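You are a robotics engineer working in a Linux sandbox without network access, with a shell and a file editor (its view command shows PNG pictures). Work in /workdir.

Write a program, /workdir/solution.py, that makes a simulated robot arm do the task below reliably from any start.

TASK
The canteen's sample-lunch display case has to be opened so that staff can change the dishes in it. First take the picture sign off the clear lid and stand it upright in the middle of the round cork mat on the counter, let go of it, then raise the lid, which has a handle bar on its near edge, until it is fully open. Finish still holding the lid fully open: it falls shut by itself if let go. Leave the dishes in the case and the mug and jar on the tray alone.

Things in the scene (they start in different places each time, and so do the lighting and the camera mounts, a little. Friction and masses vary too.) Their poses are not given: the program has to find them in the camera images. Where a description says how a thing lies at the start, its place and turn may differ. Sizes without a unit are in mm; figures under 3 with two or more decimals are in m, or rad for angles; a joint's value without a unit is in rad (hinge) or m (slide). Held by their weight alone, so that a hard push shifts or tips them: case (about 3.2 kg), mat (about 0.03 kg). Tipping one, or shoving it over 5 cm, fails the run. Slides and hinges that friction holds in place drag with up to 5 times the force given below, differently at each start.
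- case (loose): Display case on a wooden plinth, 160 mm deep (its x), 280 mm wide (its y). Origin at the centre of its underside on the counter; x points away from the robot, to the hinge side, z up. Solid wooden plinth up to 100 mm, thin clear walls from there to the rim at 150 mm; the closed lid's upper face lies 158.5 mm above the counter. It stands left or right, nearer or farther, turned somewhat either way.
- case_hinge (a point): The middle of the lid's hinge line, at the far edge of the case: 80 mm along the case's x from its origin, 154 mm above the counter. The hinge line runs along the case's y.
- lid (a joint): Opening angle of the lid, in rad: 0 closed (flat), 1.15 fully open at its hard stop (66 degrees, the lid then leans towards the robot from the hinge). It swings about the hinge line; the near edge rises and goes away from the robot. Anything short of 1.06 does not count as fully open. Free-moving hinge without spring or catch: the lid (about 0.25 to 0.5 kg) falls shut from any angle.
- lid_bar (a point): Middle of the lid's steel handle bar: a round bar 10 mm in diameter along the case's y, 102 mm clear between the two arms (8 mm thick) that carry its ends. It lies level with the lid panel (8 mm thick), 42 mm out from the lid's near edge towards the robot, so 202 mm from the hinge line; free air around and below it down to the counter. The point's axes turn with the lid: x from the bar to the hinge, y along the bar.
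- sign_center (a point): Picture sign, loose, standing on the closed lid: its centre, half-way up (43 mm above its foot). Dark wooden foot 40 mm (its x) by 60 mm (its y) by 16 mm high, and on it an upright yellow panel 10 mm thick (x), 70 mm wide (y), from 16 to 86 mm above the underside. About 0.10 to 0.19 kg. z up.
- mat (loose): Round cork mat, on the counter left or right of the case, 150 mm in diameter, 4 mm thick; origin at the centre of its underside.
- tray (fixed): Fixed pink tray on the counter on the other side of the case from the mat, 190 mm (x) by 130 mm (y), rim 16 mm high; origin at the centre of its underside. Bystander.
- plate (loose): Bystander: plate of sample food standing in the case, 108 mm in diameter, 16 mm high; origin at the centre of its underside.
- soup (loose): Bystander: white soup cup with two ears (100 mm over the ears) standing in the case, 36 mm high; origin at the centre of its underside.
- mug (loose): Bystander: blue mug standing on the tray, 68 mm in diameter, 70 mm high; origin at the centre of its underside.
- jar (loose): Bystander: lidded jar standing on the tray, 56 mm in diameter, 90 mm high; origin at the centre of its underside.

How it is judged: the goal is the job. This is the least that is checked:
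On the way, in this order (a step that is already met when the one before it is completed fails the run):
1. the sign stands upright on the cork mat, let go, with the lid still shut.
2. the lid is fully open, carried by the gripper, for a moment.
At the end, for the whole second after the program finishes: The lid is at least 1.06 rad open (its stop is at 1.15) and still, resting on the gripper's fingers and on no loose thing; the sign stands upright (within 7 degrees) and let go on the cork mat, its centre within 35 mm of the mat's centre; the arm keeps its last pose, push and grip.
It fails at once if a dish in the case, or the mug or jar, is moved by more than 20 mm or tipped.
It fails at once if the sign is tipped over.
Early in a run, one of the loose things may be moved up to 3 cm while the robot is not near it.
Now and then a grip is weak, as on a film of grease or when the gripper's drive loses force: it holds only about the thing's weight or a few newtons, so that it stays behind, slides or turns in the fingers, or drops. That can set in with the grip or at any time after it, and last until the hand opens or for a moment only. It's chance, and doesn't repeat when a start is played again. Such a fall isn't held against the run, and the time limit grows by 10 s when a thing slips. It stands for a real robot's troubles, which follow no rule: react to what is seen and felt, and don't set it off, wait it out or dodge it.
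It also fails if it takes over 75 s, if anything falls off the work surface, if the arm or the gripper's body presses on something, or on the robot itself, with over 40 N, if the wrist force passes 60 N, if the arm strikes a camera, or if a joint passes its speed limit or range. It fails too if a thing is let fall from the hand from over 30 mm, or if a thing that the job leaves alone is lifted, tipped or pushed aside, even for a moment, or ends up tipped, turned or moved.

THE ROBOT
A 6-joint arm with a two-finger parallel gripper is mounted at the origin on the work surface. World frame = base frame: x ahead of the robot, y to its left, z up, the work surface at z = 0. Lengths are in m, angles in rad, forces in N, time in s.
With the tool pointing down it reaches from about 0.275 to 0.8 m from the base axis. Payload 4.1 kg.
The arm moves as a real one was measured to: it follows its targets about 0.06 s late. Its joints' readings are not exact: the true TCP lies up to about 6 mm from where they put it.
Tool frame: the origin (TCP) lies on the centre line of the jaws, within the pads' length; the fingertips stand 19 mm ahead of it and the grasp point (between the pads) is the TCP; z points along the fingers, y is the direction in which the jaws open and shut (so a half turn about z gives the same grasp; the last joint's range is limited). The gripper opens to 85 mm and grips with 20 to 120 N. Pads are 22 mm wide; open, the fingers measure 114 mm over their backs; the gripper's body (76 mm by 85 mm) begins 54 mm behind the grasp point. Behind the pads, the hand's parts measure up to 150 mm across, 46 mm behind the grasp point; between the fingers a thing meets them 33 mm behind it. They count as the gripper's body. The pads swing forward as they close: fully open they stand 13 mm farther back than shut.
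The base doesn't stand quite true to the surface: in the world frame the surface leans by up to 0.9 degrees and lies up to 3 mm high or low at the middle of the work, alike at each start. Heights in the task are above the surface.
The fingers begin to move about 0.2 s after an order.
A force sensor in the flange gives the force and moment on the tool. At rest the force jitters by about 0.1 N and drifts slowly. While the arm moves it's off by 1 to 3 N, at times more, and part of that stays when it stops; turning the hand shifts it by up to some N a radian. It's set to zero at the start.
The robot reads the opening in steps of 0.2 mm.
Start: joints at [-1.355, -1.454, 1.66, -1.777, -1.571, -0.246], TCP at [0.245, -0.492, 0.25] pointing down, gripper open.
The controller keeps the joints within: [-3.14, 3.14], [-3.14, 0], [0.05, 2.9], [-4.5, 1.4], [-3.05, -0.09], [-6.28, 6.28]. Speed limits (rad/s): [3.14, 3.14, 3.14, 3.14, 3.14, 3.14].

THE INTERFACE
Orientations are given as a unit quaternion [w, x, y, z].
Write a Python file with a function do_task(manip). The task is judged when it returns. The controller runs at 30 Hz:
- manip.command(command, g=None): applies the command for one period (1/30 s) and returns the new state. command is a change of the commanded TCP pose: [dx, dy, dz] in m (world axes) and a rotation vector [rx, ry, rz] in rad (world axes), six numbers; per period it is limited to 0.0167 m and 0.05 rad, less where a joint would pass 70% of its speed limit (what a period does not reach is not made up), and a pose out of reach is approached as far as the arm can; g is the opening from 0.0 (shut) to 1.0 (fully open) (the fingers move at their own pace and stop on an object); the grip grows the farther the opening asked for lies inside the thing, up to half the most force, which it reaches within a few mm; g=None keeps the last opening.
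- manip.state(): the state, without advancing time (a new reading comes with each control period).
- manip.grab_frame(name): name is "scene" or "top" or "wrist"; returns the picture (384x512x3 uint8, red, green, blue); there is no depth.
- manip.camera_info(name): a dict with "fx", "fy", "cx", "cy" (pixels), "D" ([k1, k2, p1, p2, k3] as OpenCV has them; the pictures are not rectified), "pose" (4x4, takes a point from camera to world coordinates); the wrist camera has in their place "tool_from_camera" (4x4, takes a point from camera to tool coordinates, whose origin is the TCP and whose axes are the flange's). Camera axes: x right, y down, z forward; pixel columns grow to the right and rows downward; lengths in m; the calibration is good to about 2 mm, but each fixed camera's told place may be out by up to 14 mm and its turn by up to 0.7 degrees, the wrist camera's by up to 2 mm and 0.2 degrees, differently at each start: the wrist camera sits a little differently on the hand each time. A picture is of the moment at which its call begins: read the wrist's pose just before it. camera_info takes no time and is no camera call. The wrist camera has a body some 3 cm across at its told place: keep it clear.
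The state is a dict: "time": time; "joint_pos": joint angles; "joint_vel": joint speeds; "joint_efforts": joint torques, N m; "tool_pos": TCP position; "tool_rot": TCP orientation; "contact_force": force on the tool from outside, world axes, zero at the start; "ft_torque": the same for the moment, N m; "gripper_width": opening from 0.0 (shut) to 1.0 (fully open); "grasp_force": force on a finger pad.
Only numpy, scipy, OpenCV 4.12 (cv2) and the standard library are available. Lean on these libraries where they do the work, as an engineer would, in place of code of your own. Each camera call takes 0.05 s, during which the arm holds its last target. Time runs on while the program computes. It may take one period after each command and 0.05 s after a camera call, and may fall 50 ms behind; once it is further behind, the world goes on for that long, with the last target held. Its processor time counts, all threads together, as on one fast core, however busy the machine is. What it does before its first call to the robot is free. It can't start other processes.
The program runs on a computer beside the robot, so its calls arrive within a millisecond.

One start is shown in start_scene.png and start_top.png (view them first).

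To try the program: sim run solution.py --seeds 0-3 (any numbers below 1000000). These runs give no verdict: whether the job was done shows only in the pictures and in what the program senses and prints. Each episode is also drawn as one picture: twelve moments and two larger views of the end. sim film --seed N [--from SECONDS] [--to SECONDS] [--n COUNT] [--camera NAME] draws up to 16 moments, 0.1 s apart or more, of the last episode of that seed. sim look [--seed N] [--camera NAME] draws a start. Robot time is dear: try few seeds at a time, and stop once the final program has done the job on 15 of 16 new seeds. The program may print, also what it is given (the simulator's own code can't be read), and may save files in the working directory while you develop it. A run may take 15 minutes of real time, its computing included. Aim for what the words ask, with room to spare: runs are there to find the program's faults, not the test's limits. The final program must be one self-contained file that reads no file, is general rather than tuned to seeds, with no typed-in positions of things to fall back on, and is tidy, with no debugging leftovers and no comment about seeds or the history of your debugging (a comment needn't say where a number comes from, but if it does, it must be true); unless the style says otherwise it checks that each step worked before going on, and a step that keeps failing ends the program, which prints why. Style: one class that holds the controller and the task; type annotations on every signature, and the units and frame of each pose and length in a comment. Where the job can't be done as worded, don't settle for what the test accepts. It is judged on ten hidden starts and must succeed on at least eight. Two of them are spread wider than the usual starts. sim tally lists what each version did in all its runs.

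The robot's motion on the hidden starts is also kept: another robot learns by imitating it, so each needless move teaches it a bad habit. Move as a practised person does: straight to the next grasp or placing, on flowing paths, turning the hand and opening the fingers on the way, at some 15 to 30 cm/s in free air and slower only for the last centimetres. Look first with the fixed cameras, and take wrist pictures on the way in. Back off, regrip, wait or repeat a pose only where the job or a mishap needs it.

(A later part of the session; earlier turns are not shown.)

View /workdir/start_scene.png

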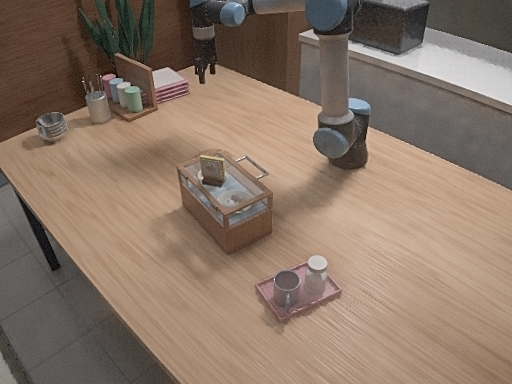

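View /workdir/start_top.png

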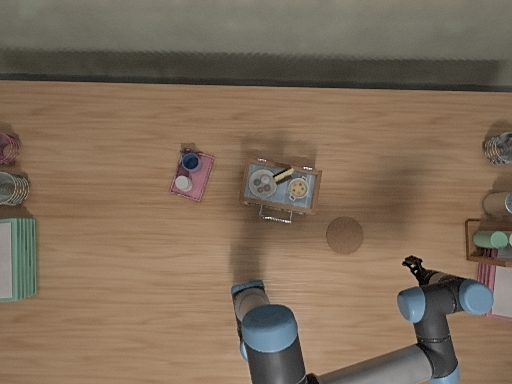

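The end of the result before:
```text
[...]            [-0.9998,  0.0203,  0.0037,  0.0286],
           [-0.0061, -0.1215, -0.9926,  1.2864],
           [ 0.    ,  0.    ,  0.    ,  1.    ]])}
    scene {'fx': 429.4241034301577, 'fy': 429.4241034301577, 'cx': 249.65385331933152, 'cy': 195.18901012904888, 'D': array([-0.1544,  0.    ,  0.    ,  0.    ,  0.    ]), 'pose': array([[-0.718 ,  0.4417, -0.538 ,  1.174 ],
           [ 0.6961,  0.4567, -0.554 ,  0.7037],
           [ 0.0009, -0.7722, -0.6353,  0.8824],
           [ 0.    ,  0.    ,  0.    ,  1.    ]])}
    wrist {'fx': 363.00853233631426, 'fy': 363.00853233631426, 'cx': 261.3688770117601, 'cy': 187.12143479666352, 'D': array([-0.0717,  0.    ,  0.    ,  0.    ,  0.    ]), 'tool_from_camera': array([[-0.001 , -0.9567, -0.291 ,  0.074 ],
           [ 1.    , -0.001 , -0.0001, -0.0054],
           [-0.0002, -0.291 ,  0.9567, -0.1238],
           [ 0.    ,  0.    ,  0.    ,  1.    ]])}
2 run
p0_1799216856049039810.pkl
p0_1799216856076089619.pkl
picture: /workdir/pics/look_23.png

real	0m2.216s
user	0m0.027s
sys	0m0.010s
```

```bash
cd /workdir; python3 -c "
import cv2,numpy as np
im=[cv2.resize(cv2.imread(f'pics/look_{i}.png')[110:290,130:400],None,fx=1.8,fy=1.8,interpolation=cv2.INTER_CUBIC) for i in range(8,24)]
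cv2.imwrite('m.png',np.vstack([np.hstack(im[i*4:i*4+4]) for i in range(4)]))"
```

View /workdir/m.png

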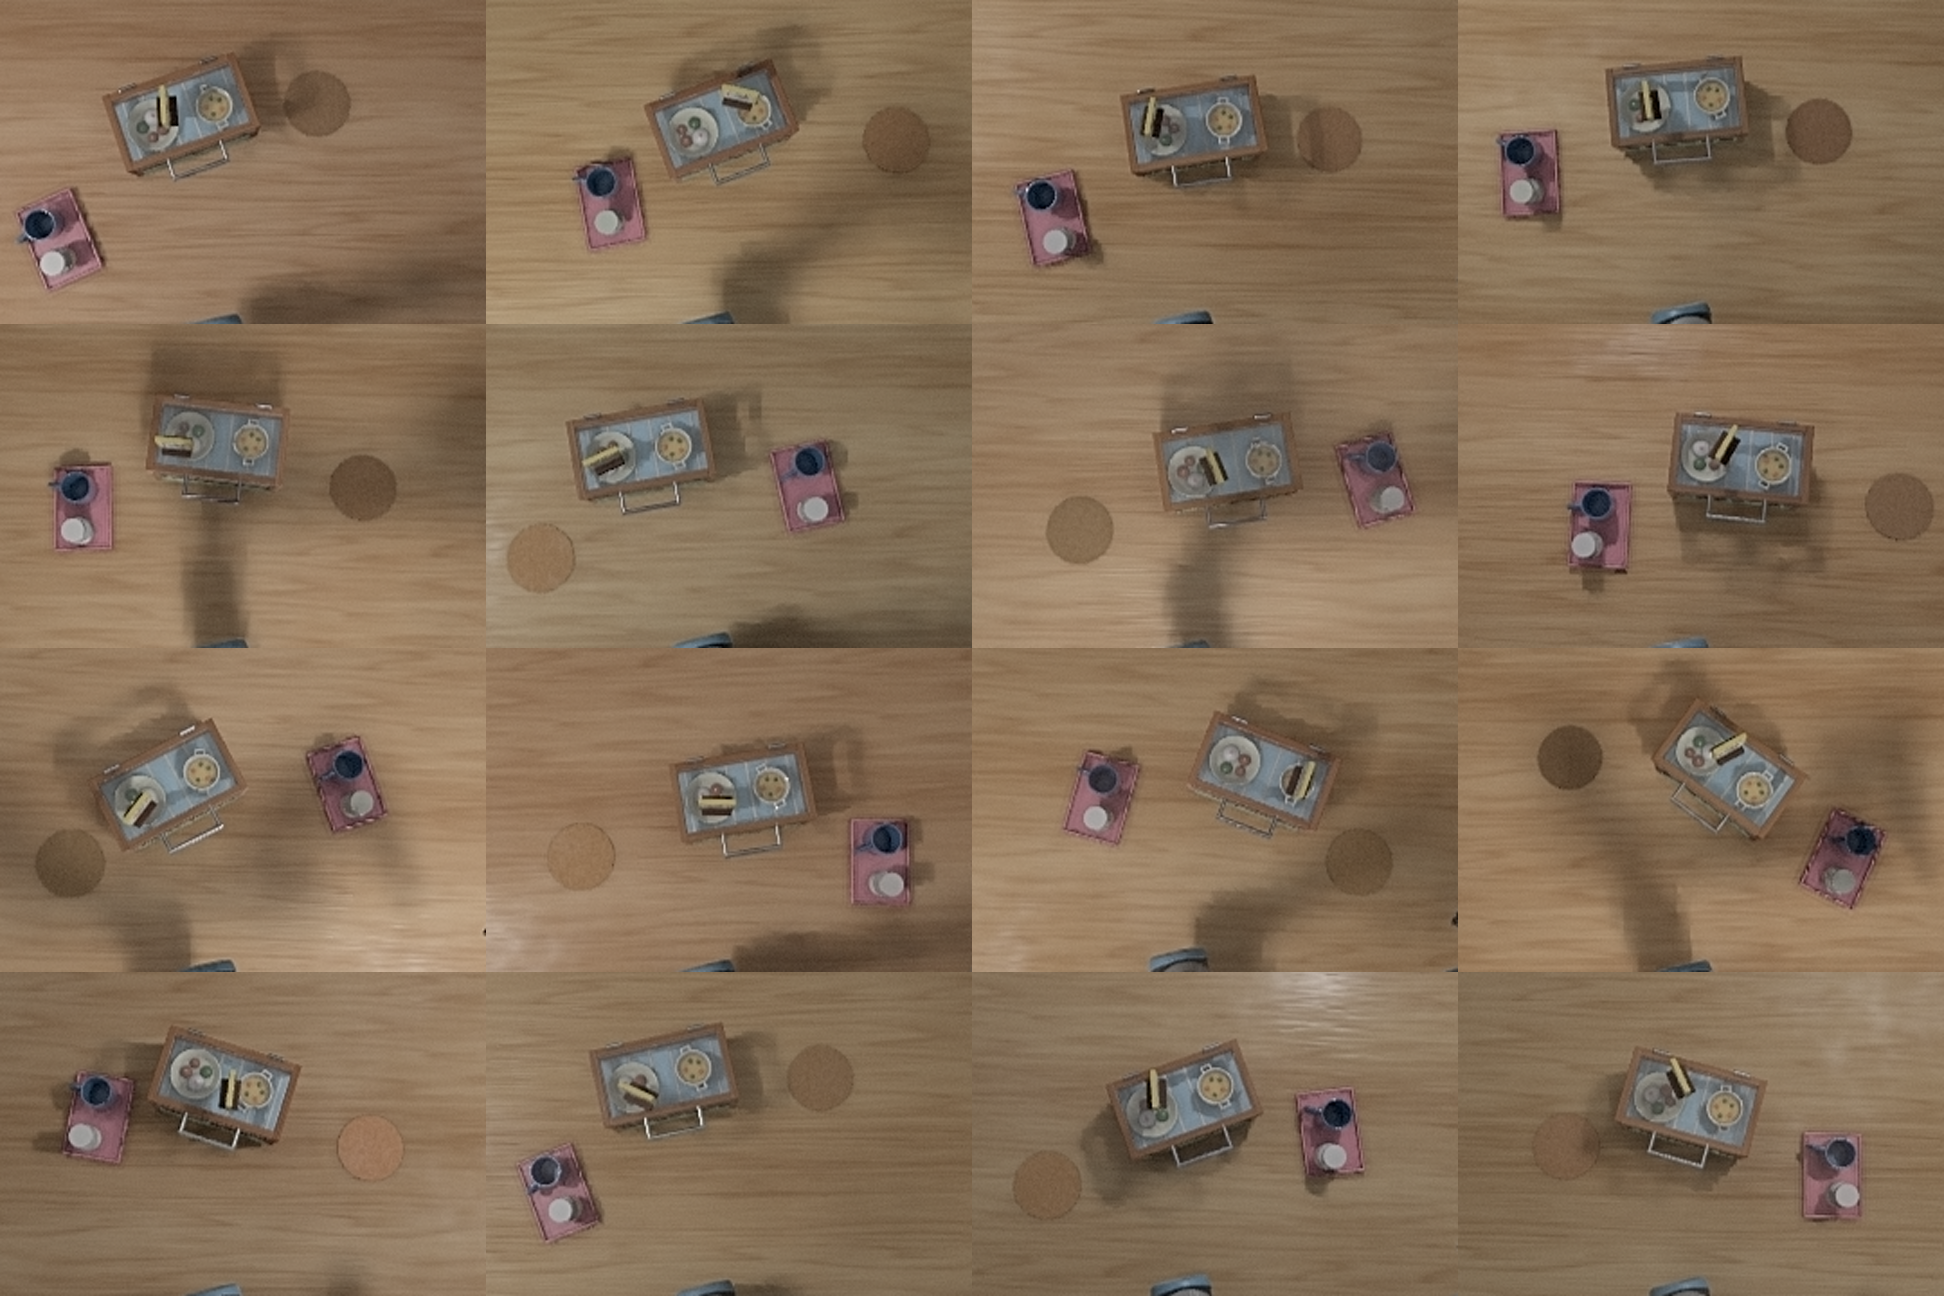

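```bash
cd /workdir; mkdir -p top; for s in $(seq 0 15); do cp pics/look_$((s+8)).png top/$s.png; done; time for s in $(seq 16 79); do f=$(sim look --seed $s --camera top | awk '{print $2}'); mv $f top/$s.png; done
python3 -c "
import cv2,numpy as np
im=[cv2.imread(f'top/{i}.png')[100:300,120:410] for i in range(16,64)]
cv2.imwrite('m.png',np.vstack([np.hstack(im[i*6:i*6+6]) for i in range(8)]))
im=[cv2.resize(cv2.imread(f'top/{i}.png')[130:230,190:340],None,fx=6,fy=6,interpolation=cv2.INTER_NEAREST) for i in (1,4,6,9)]
cv2.imwrite('m2.png',np.vstack([np.hstack(im[i*2:i*2+2]) for i in range(2)]))"
```

View /workdir/m.png

View /workdir/m2.png

```text

real	1m44.823s
user	0m2.017s
sys	0m0.691s
```

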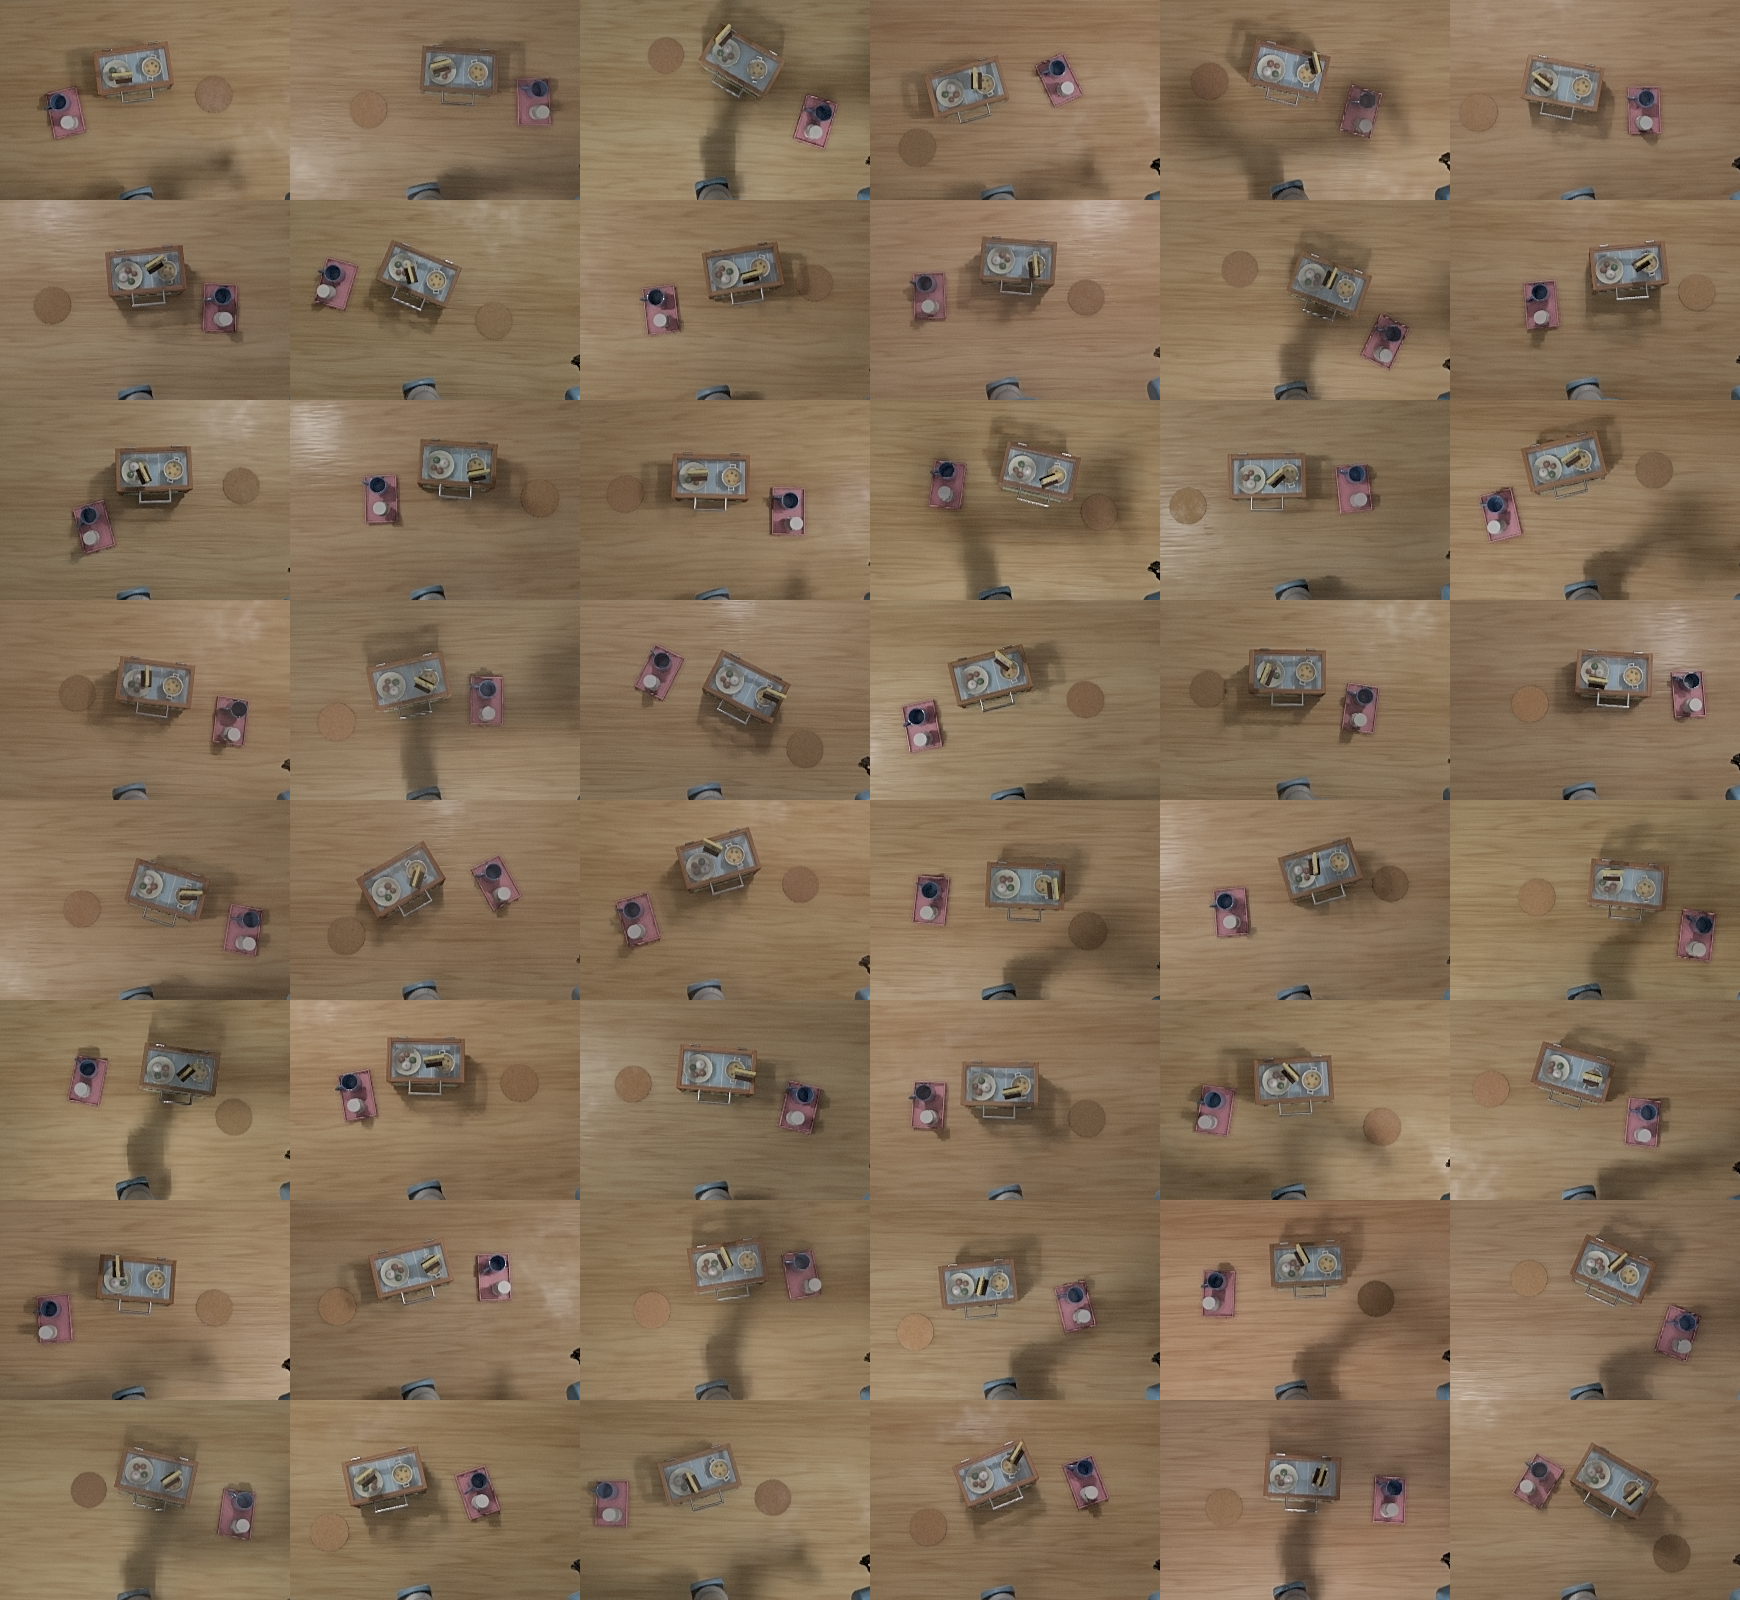

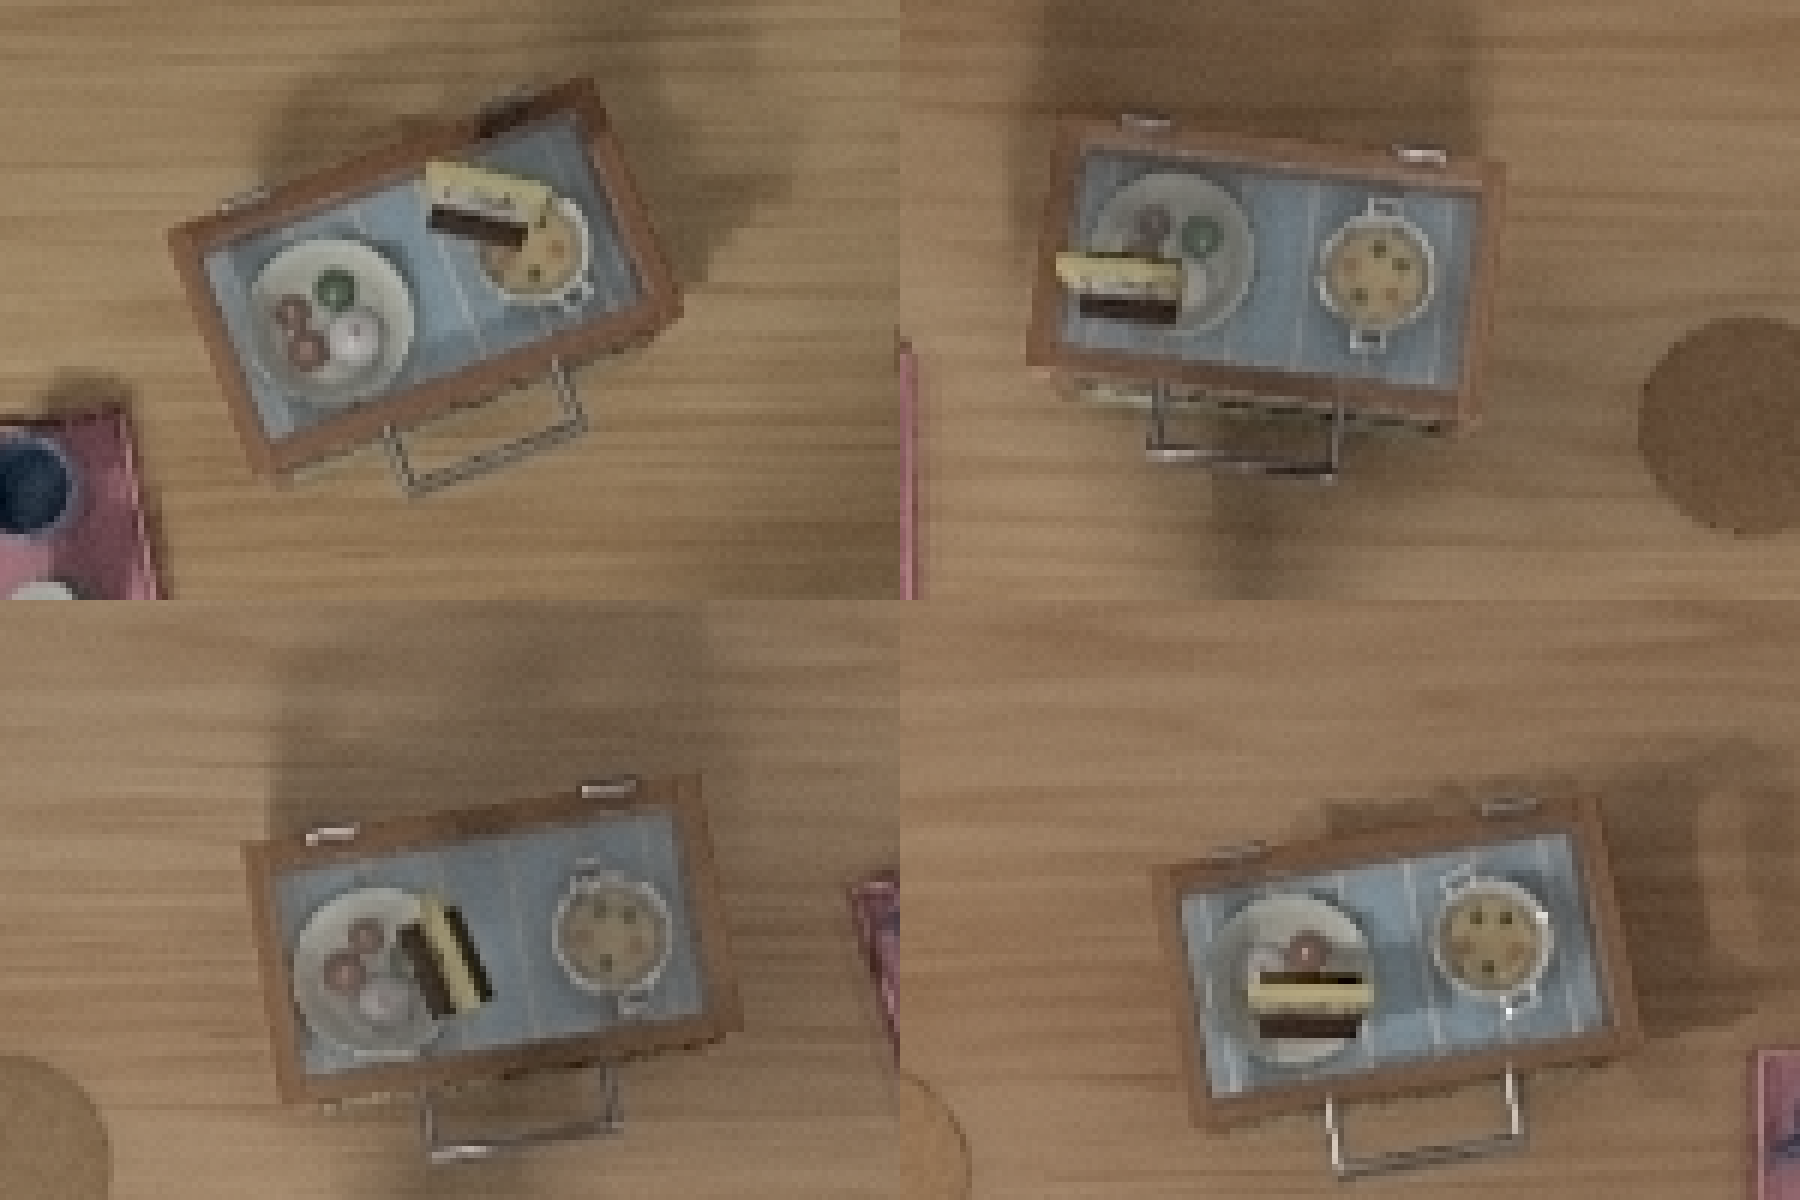

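```bash
cd /workdir; cat > vis0.py <<'E'
import cv2, numpy as np, math
def rotz(a):
    c,s=math.cos(a),math.sin(a); return np.array([[c,-s,0],[s,c,0],[0,0,1.]])
def project(cam,P):
    T=cam['pose']; q=(P-T[:3,3])@T[:3,:3]
    x=q[...,0]/q[...,2]; y=q[...,1]/q[...,2]
    k=1+cam['D'][0]*(x*x+y*y)
    return np.stack([cam['fx']*x*k+cam['cx'],cam['fy']*y*k+cam['cy']],-1)
def plan(img,cam,c,half,res):
    nx,ny=int(half[0]/res),int(half[1]/res)
    X,Y=np.meshgrid(np.arange(-nx,nx+1)*res+c[0],np.arange(-ny,ny+1)*res+c[1])
    P=np.stack([X,Y,np.full_like(X,c[2])],-1)
    uv=project(cam,P).astype(np.float32)
    return cv2.remap(img,uv,None,cv2.INTER_LINEAR,borderMode=cv2.BORDER_REPLICATE).astype(np.float32),P
def box(n,res,yaw,hx,hy):
    X,Y=np.meshgrid(np.arange(-n,n+1)*res,np.arange(-n,n+1)*res)
    u=X*math.cos(yaw)+Y*math.sin(yaw); v=-X*math.sin(yaw)+Y*math.cos(yaw)
    return (np.clip((hx-abs(u))/res+.5,0,1)*np.clip((hy-abs(v))/res+.5,0,1)).astype(np.float32)
def best(feat,P,res,yaws,inner,outer):
    n=int(math.hypot(*outer)/res)+1; b=(-9,)
    for yaw in yaws:
        i=box(n,res,yaw,*inner); o=box(n,res,yaw,*outer)-i
        r=cv2.filter2D(feat,-1,i/i.sum()-o/o.sum(),borderType=cv2.BORDER_REPLICATE)
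        _,m,_,l=cv2.minMaxLoc(r)
        if m>b[0]: b=(m,P[l[1],l[0]],yaw)
    return b
def find_case(img,cam):
    v,P=plan(img,cam,(0.6,0,0.1585),(0.3,0.42),0.006)
    f=(v[...,2]-v[...,0])/(v[...,2]+v[...,0]+10)
    f=np.clip((f-np.median(f))/0.2,0,1)
    return best(f,P,0.006,np.radians(np.arange(-60,61,4)),(0.066,0.126),(0.084,0.144))
def yellow(v):
    r,g,b=v[...,0],v[...,1],v[...,2]
    return (np.minimum(r,g)-b-1.5*np.abs(r-g))
def find_sign(img,cam,c):
    v,P=plan(img,cam,(c[0],c[1],0.2445),(0.17,0.19),0.003)
    f=np.clip(yellow(v),0,None)
    return best(f,P,0.003,np.radians(np.arange(-90,90,7.5)),(0.005,0.035),(0.015,0.042))
def find_mat(img,cam,c):
    res=0.003
    v,P=plan(img,cam,(0.55,0,0.004),(0.35,0.6),res)
    v=cv2.GaussianBlur(np.log(v+10),(0,0),0.8)
    L=v.mean(-1,keepdims=True); v=L+3*(v-L)
    gx=cv2.Sobel(v,-1,1,0,scale=1/8); gy=cv2.Sobel(v,-1,0,1,scale=1/8)
    xx,yy,xy=(gx*gx).mean(-1),(gy*gy).mean(-1),(gx*gy).mean(-1)
    t=xx+yy; t=t+2*np.median(t)
    n=28; X,Y=np.meshgrid(np.arange(-n,n+1.),np.arange(-n,n+1.)); ph=np.arctan2(Y,X)
    ring=np.exp(-0.5*((np.hypot(X,Y)-0.075/res)/0.8)**2); ring/=ring.sum()
    r=cv2.filter2D((xx-yy)/t,-1,ring*np.cos(2*ph))+cv2.filter2D(2*xy/t,-1,ring*np.sin(2*ph))
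    _,m,_,l=cv2.minMaxLoc(r)
    r2=r.copy(); cv2.circle(r2,l,8,0,-1)
    return m,P[l[1],l[0]],r2.max()
if __name__=='__main__':
    import pickle,glob,time
    cam=pickle.load(open(sorted(glob.glob('d/p0_*'))[0],'rb'))['top_i']
    out=[];rows=[]
    for s in range(80):
        im=cv2.imread(f'top/{s}.png')[...,::-1].copy()
        t=time.process_time()
        c=find_case(im,cam); g=find_sign(im,cam,c[1]); m=find_mat(im,cam,c[1])
        rel=rotz(-c[2])@(m[1]-c[1]); rs=rotz(-c[2])@(g[1]-c[1])
        rows.append([c[0],*c[1][:2],math.degrees(c[2]),g[0],*rs[:2],m[0],m[2],*m[1][:2],rel[0],abs(rel[1]),time.process_time()-t])
        k=2;o=cv2.resize(im,None,fx=k,fy=k)
        def poly(p,yaw,hx,hy,col):
            Q=p+np.array([[hx,hy,0],[hx,-hy,0],[-hx,-hy,0],[-hx,hy,0]])@rotz(yaw).T
            cv2.polylines(o,[((project(cam,Q)+.5)*k).astype(np.int32)],True,col,1)
        poly(c[1],c[2],.08,.14,(0,255,0)); poly(g[1],g[2],.005,.035,(255,0,0)); poly(m[1],0,.075,.075,(0,0,255))
        out.append(cv2.resize(o[220:580,240:820],None,fx=.66,fy=.66,interpolation=cv2.INTER_AREA)[...,::-1])
    np.set_printoptions(precision=3,suppress=True,linewidth=200); rows=np.array(rows)
    print(rows.min(0));print(np.median(rows,0));print(rows.max(0)); print(np.sort(rows[:,7]/rows[:,8])[:8],np.argsort(rows[:,7]/rows[:,8])[:8])
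    for j in range(2): cv2.imwrite(f'm{j}.png',np.vstack([np.hstack(out[j*40+i*5:j*40+i*5+5]) for i in range(8)]))
E
python3 vis0.py
```

View /workdir/m0.png

View /workdir/m1.png

```text
[  0.588   0.534  -0.15  -36.      7.2    -0.041  -0.097   0.503   0.471   0.304  -0.471  -0.191   0.024   0.078]
[ 0.681  0.6    0.006  0.    11.36  -0.004  0.006  0.648  0.557  0.564 -0.026 -0.066  0.285  0.085]
[ 0.756  0.66   0.156 28.    16.471  0.033  0.105  0.885  0.646  0.709  0.444  0.055  0.376  0.125]
[1.001 1.003 1.004 1.01  1.015 1.016 1.017 1.02 ] [ 1 30 23 16 64 31 43 12]
```

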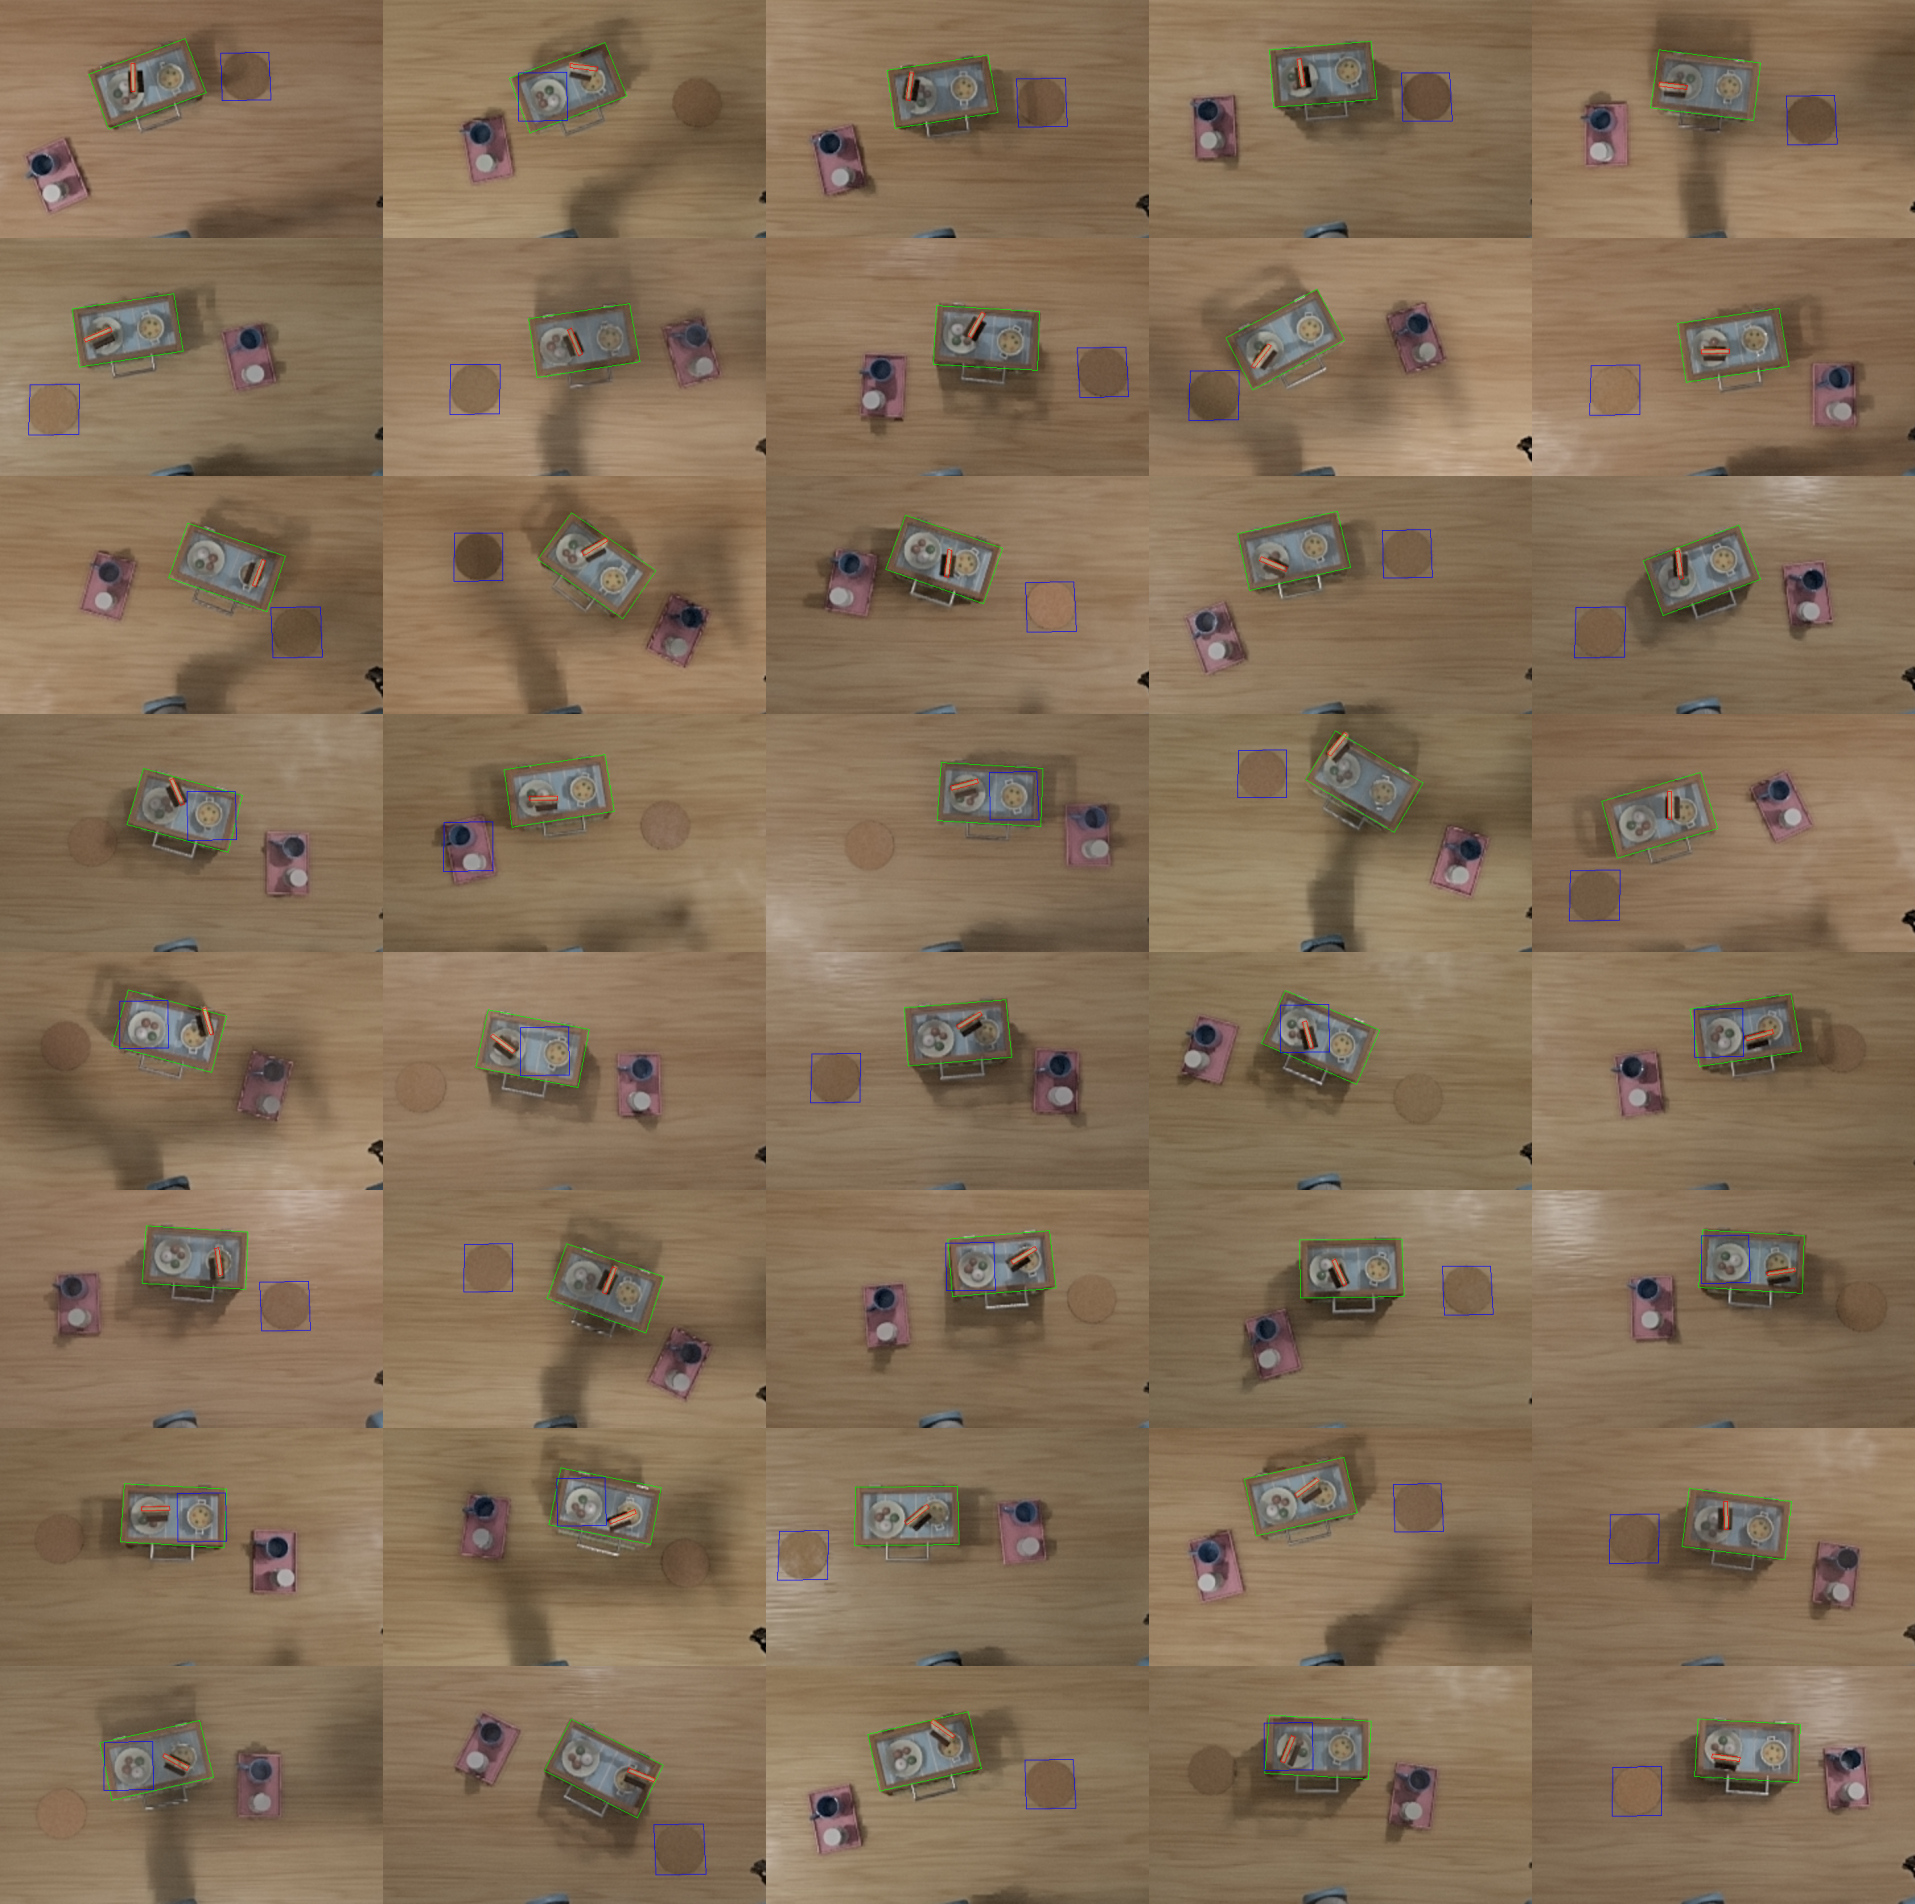

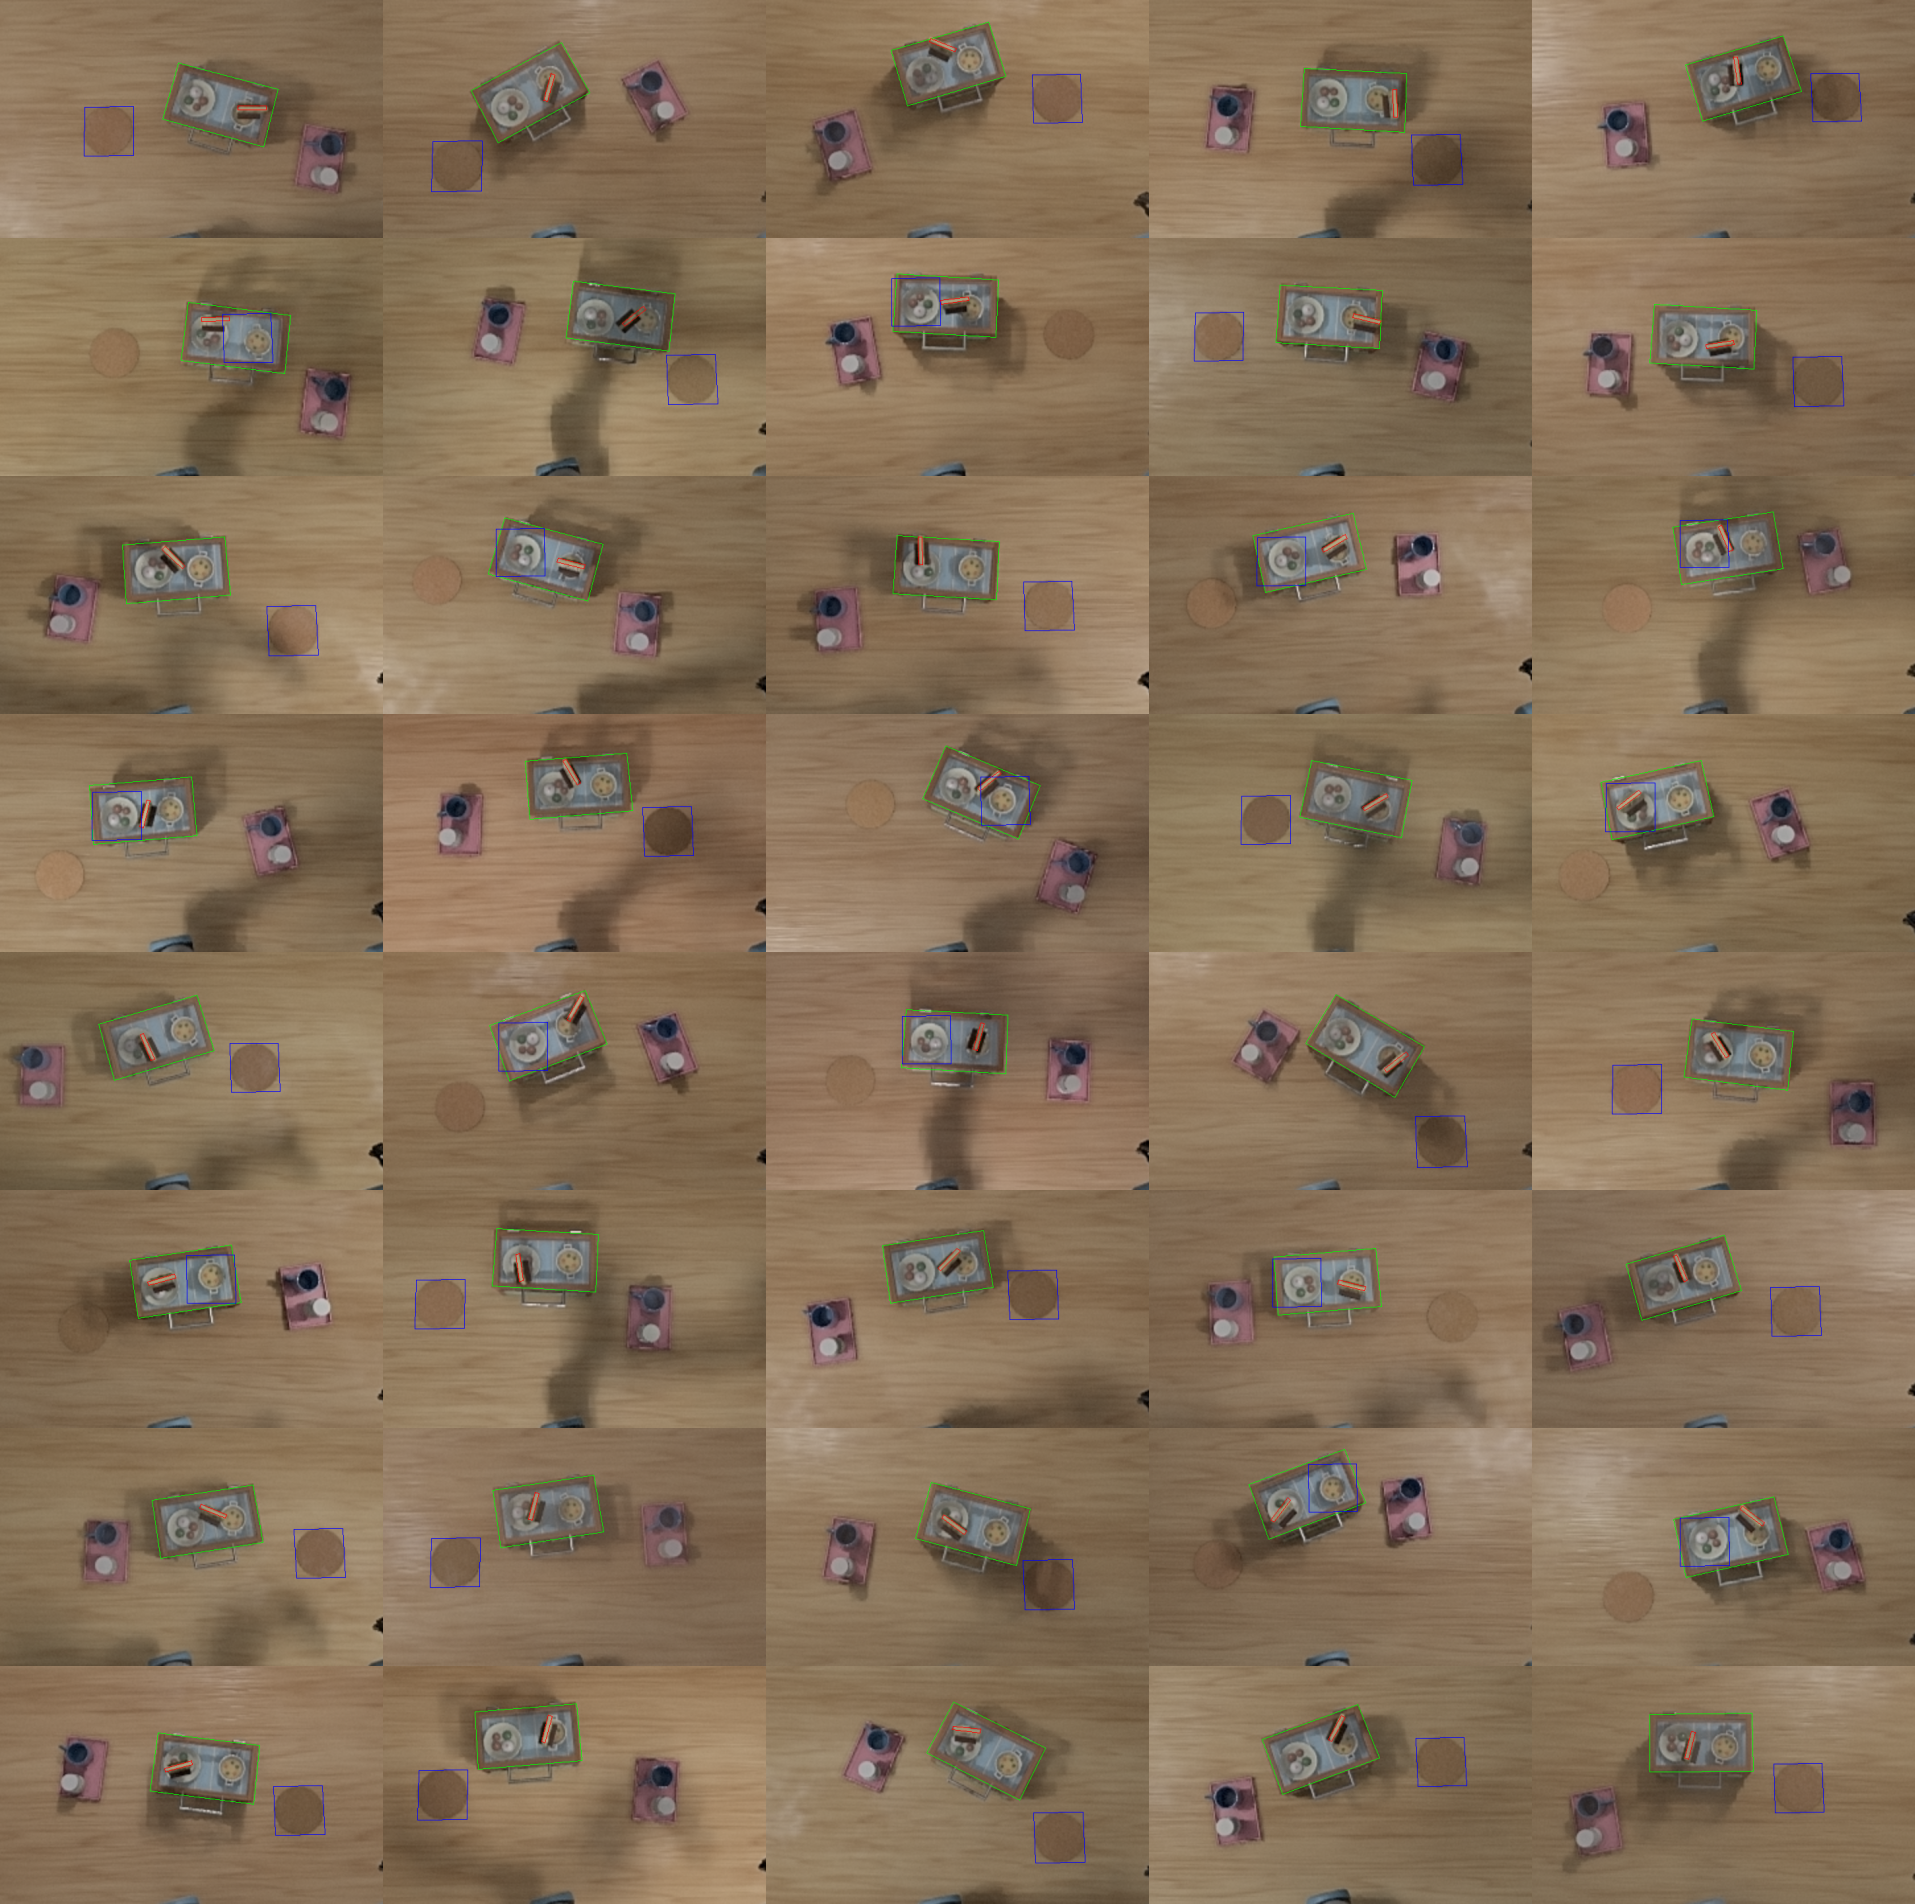

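```bash
cd /workdir; python3 - <<'E'
s=open('vis0.py').read()
s=s.replace("    t=xx+yy; t=t+2*np.median(t)\n","    e=xx+yy; t=e+2*np.median(e); busy=e/(e+30*np.median(e))\n")
s=s.replace("    _,m,_,l=cv2.minMaxLoc(r)\n    r2","    disc=(np.hypot(X,Y)<0.066/res)*1.; r-=cv2.filter2D(busy,-1,disc/disc.sum())\n    _,m,_,l=cv2.minMaxLoc(r)\n    r2")
open('vis0.py','w').write(s)
E
python3 vis0.py
(sed '/^if __name__/,$d' vis0.py; cat <<'E'
from scipy.spatial.transform import Rotation as Ro
import pickle,time
def do_task(m):
    log=[];frames=[]
    s=m.state(); p=s['tool_pos'].copy(); R=Ro.from_quat(s['tool_rot'],scalar_first=True)
    cam=m.camera_info('top'); im=m.grab_frame('top'); wi=m.camera_info('wrist')
    c=find_case(im,cam); g=find_sign(im,cam,c[1]); mt=find_mat(im,cam,c[1]); print(c,g,mt)
    def down(yaw): return Ro.from_euler('z',yaw)*Ro.from_euler('x',np.pi)
    def go(p1,R1,T,gr,shots=()):
        nonlocal p,R
        p0,R0=p.copy(),R; rv=(R1*R0.inv()).as_rotvec(); n=int(T*30)
        for i in range(1,n+1):
            u=i/n; u=u*u*(3-2*u); pn=p0+(p1-p0)*u; Rn=Ro.from_rotvec(rv*u)*R0
            s=m.command(np.r_[pn-p,(Rn*R.inv()).as_rotvec()],gr); p,R=pn,Rn
            log.append((p,R.as_quat(),s))
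            if any(i==int(n*f) for f in shots):
                s=m.state(); frames.append((s,m.grab_frame('wrist')))
    yaw=g[2]+np.pi/2; yaw=(yaw+0.5+np.pi/2)%np.pi-np.pi/2-0.5
    go(g[1]+[0,0,.10],down(yaw),2.6,0.45,(.6,.7,.8,.9,1))
    go(g[1]+[0,0,.035],down(yaw),.8,0.45,(.5,1))
    go(g[1]+[0,0,.05],down(yaw),.3,0.45)
    side=1 if yaw>c[2] else -1
    go(np.r_[mt[1][:2],.29],down(c[2]+side*np.pi/2),2.4,0.45,(.4,.6,.8,1))
    go(np.r_[mt[1][:2],.2],down(c[2]+side*np.pi/2),.8,0.45,(1,))
    Rb=Ro.from_euler('z',c[2])*Ro.from_euler('y',-np.pi/4)*down(side*np.pi/2)
    bar=c[1]+rotz(c[2])@[-.122,0,-.0045]
    go(bar-Rb.apply([0,0,.11]),Rb,2,.4,(.5,.75,1))
    go(bar-Rb.apply([0,0,.06]),Rb,.8,.4,(.5,1))
    go(p,R,.4,.4,(1,))
    go(p,R,1,.0,(1,))
    print(np.round(m.state()['joint_pos'],2))
    pickle.dump(dict(log=log,frames=frames,wi=wi,c=c,g=g,mt=mt,cam=cam,top=im),open(f'/workdir/d/p1_{c[1][0]:.3f}_{c[1][1]:.3f}.pkl','wb'))
E
) > probe1.py; sim run probe1.py --seeds 5-6; ls d
```

```text
[  0.588   0.534  -0.15  -36.      7.2    -0.041  -0.097   0.349   0.163   0.304  -0.471  -0.191   0.251   0.084]
[ 0.681  0.6    0.006  0.    11.36  -0.004  0.006  0.607  0.228  0.501  0.002 -0.096  0.318  0.091]
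[ 0.756  0.66   0.156 28.    16.471  0.033  0.105  0.843  0.334  0.709  0.444 -0.007  0.379  0.109]
[1.12  1.42  1.497 1.498 1.639 1.64  1.704 1.714] [62 24 55 35 29 65 15 45]
seed 5: ran (13.49 s, 0.09 s of it while the program computed)
  peaks (forces smoothed over 0.04 s; joint_speed as a share of its limit): {'wrist_N': 5.92, 'joint_speed': 0.36}
  printed:
    (0.6757562160491943, array([0.57  , 0.15  , 0.1585]), np.float64(0.13962634015954636)) (12.529417991638184, array([0.543 , 0.219 , 0.2445]), np.float64(0.39269908169872414)) (0.7174023389816284, array([0.352, 0.393, 0.004]), np.float32(0.2502224))
    [-0.14 -1.97  2.65 -3.02 -1.37  1.37]
seed 6: ran (13.49 s, 0.09 s of it while the program computed)
  peaks (forces smoothed over 0.04 s; joint_speed as a share of its limit): {'wrist_N': 4.35, 'joint_speed': 0.49}
  printed:
    (0.6826505661010742, array([ 0.552 , -0.054 ,  0.1585]), np.float64(0.20943951023931956)) (10.116113662719727, array([ 0.537 , -0.024 ,  0.2445]), np.float64(-1.1780972450961724)) (0.8200607895851135, array([0.415, 0.27 , 0.004]), np.float32(0.23307684))
    [-1.1  -2.18  2.6  -2.25 -0.82 -2.77]
seed 5 drawn, picture: /workdir/pics/film_4_5.png
seed 6 drawn, picture: /workdir/pics/film_4_6.png
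2 run
p0_1799216856049039810.pkl
p0_1799216856076089619.pkl
p1_0.552_-0.054.pkl
p1_0.570_0.150.pkl
```

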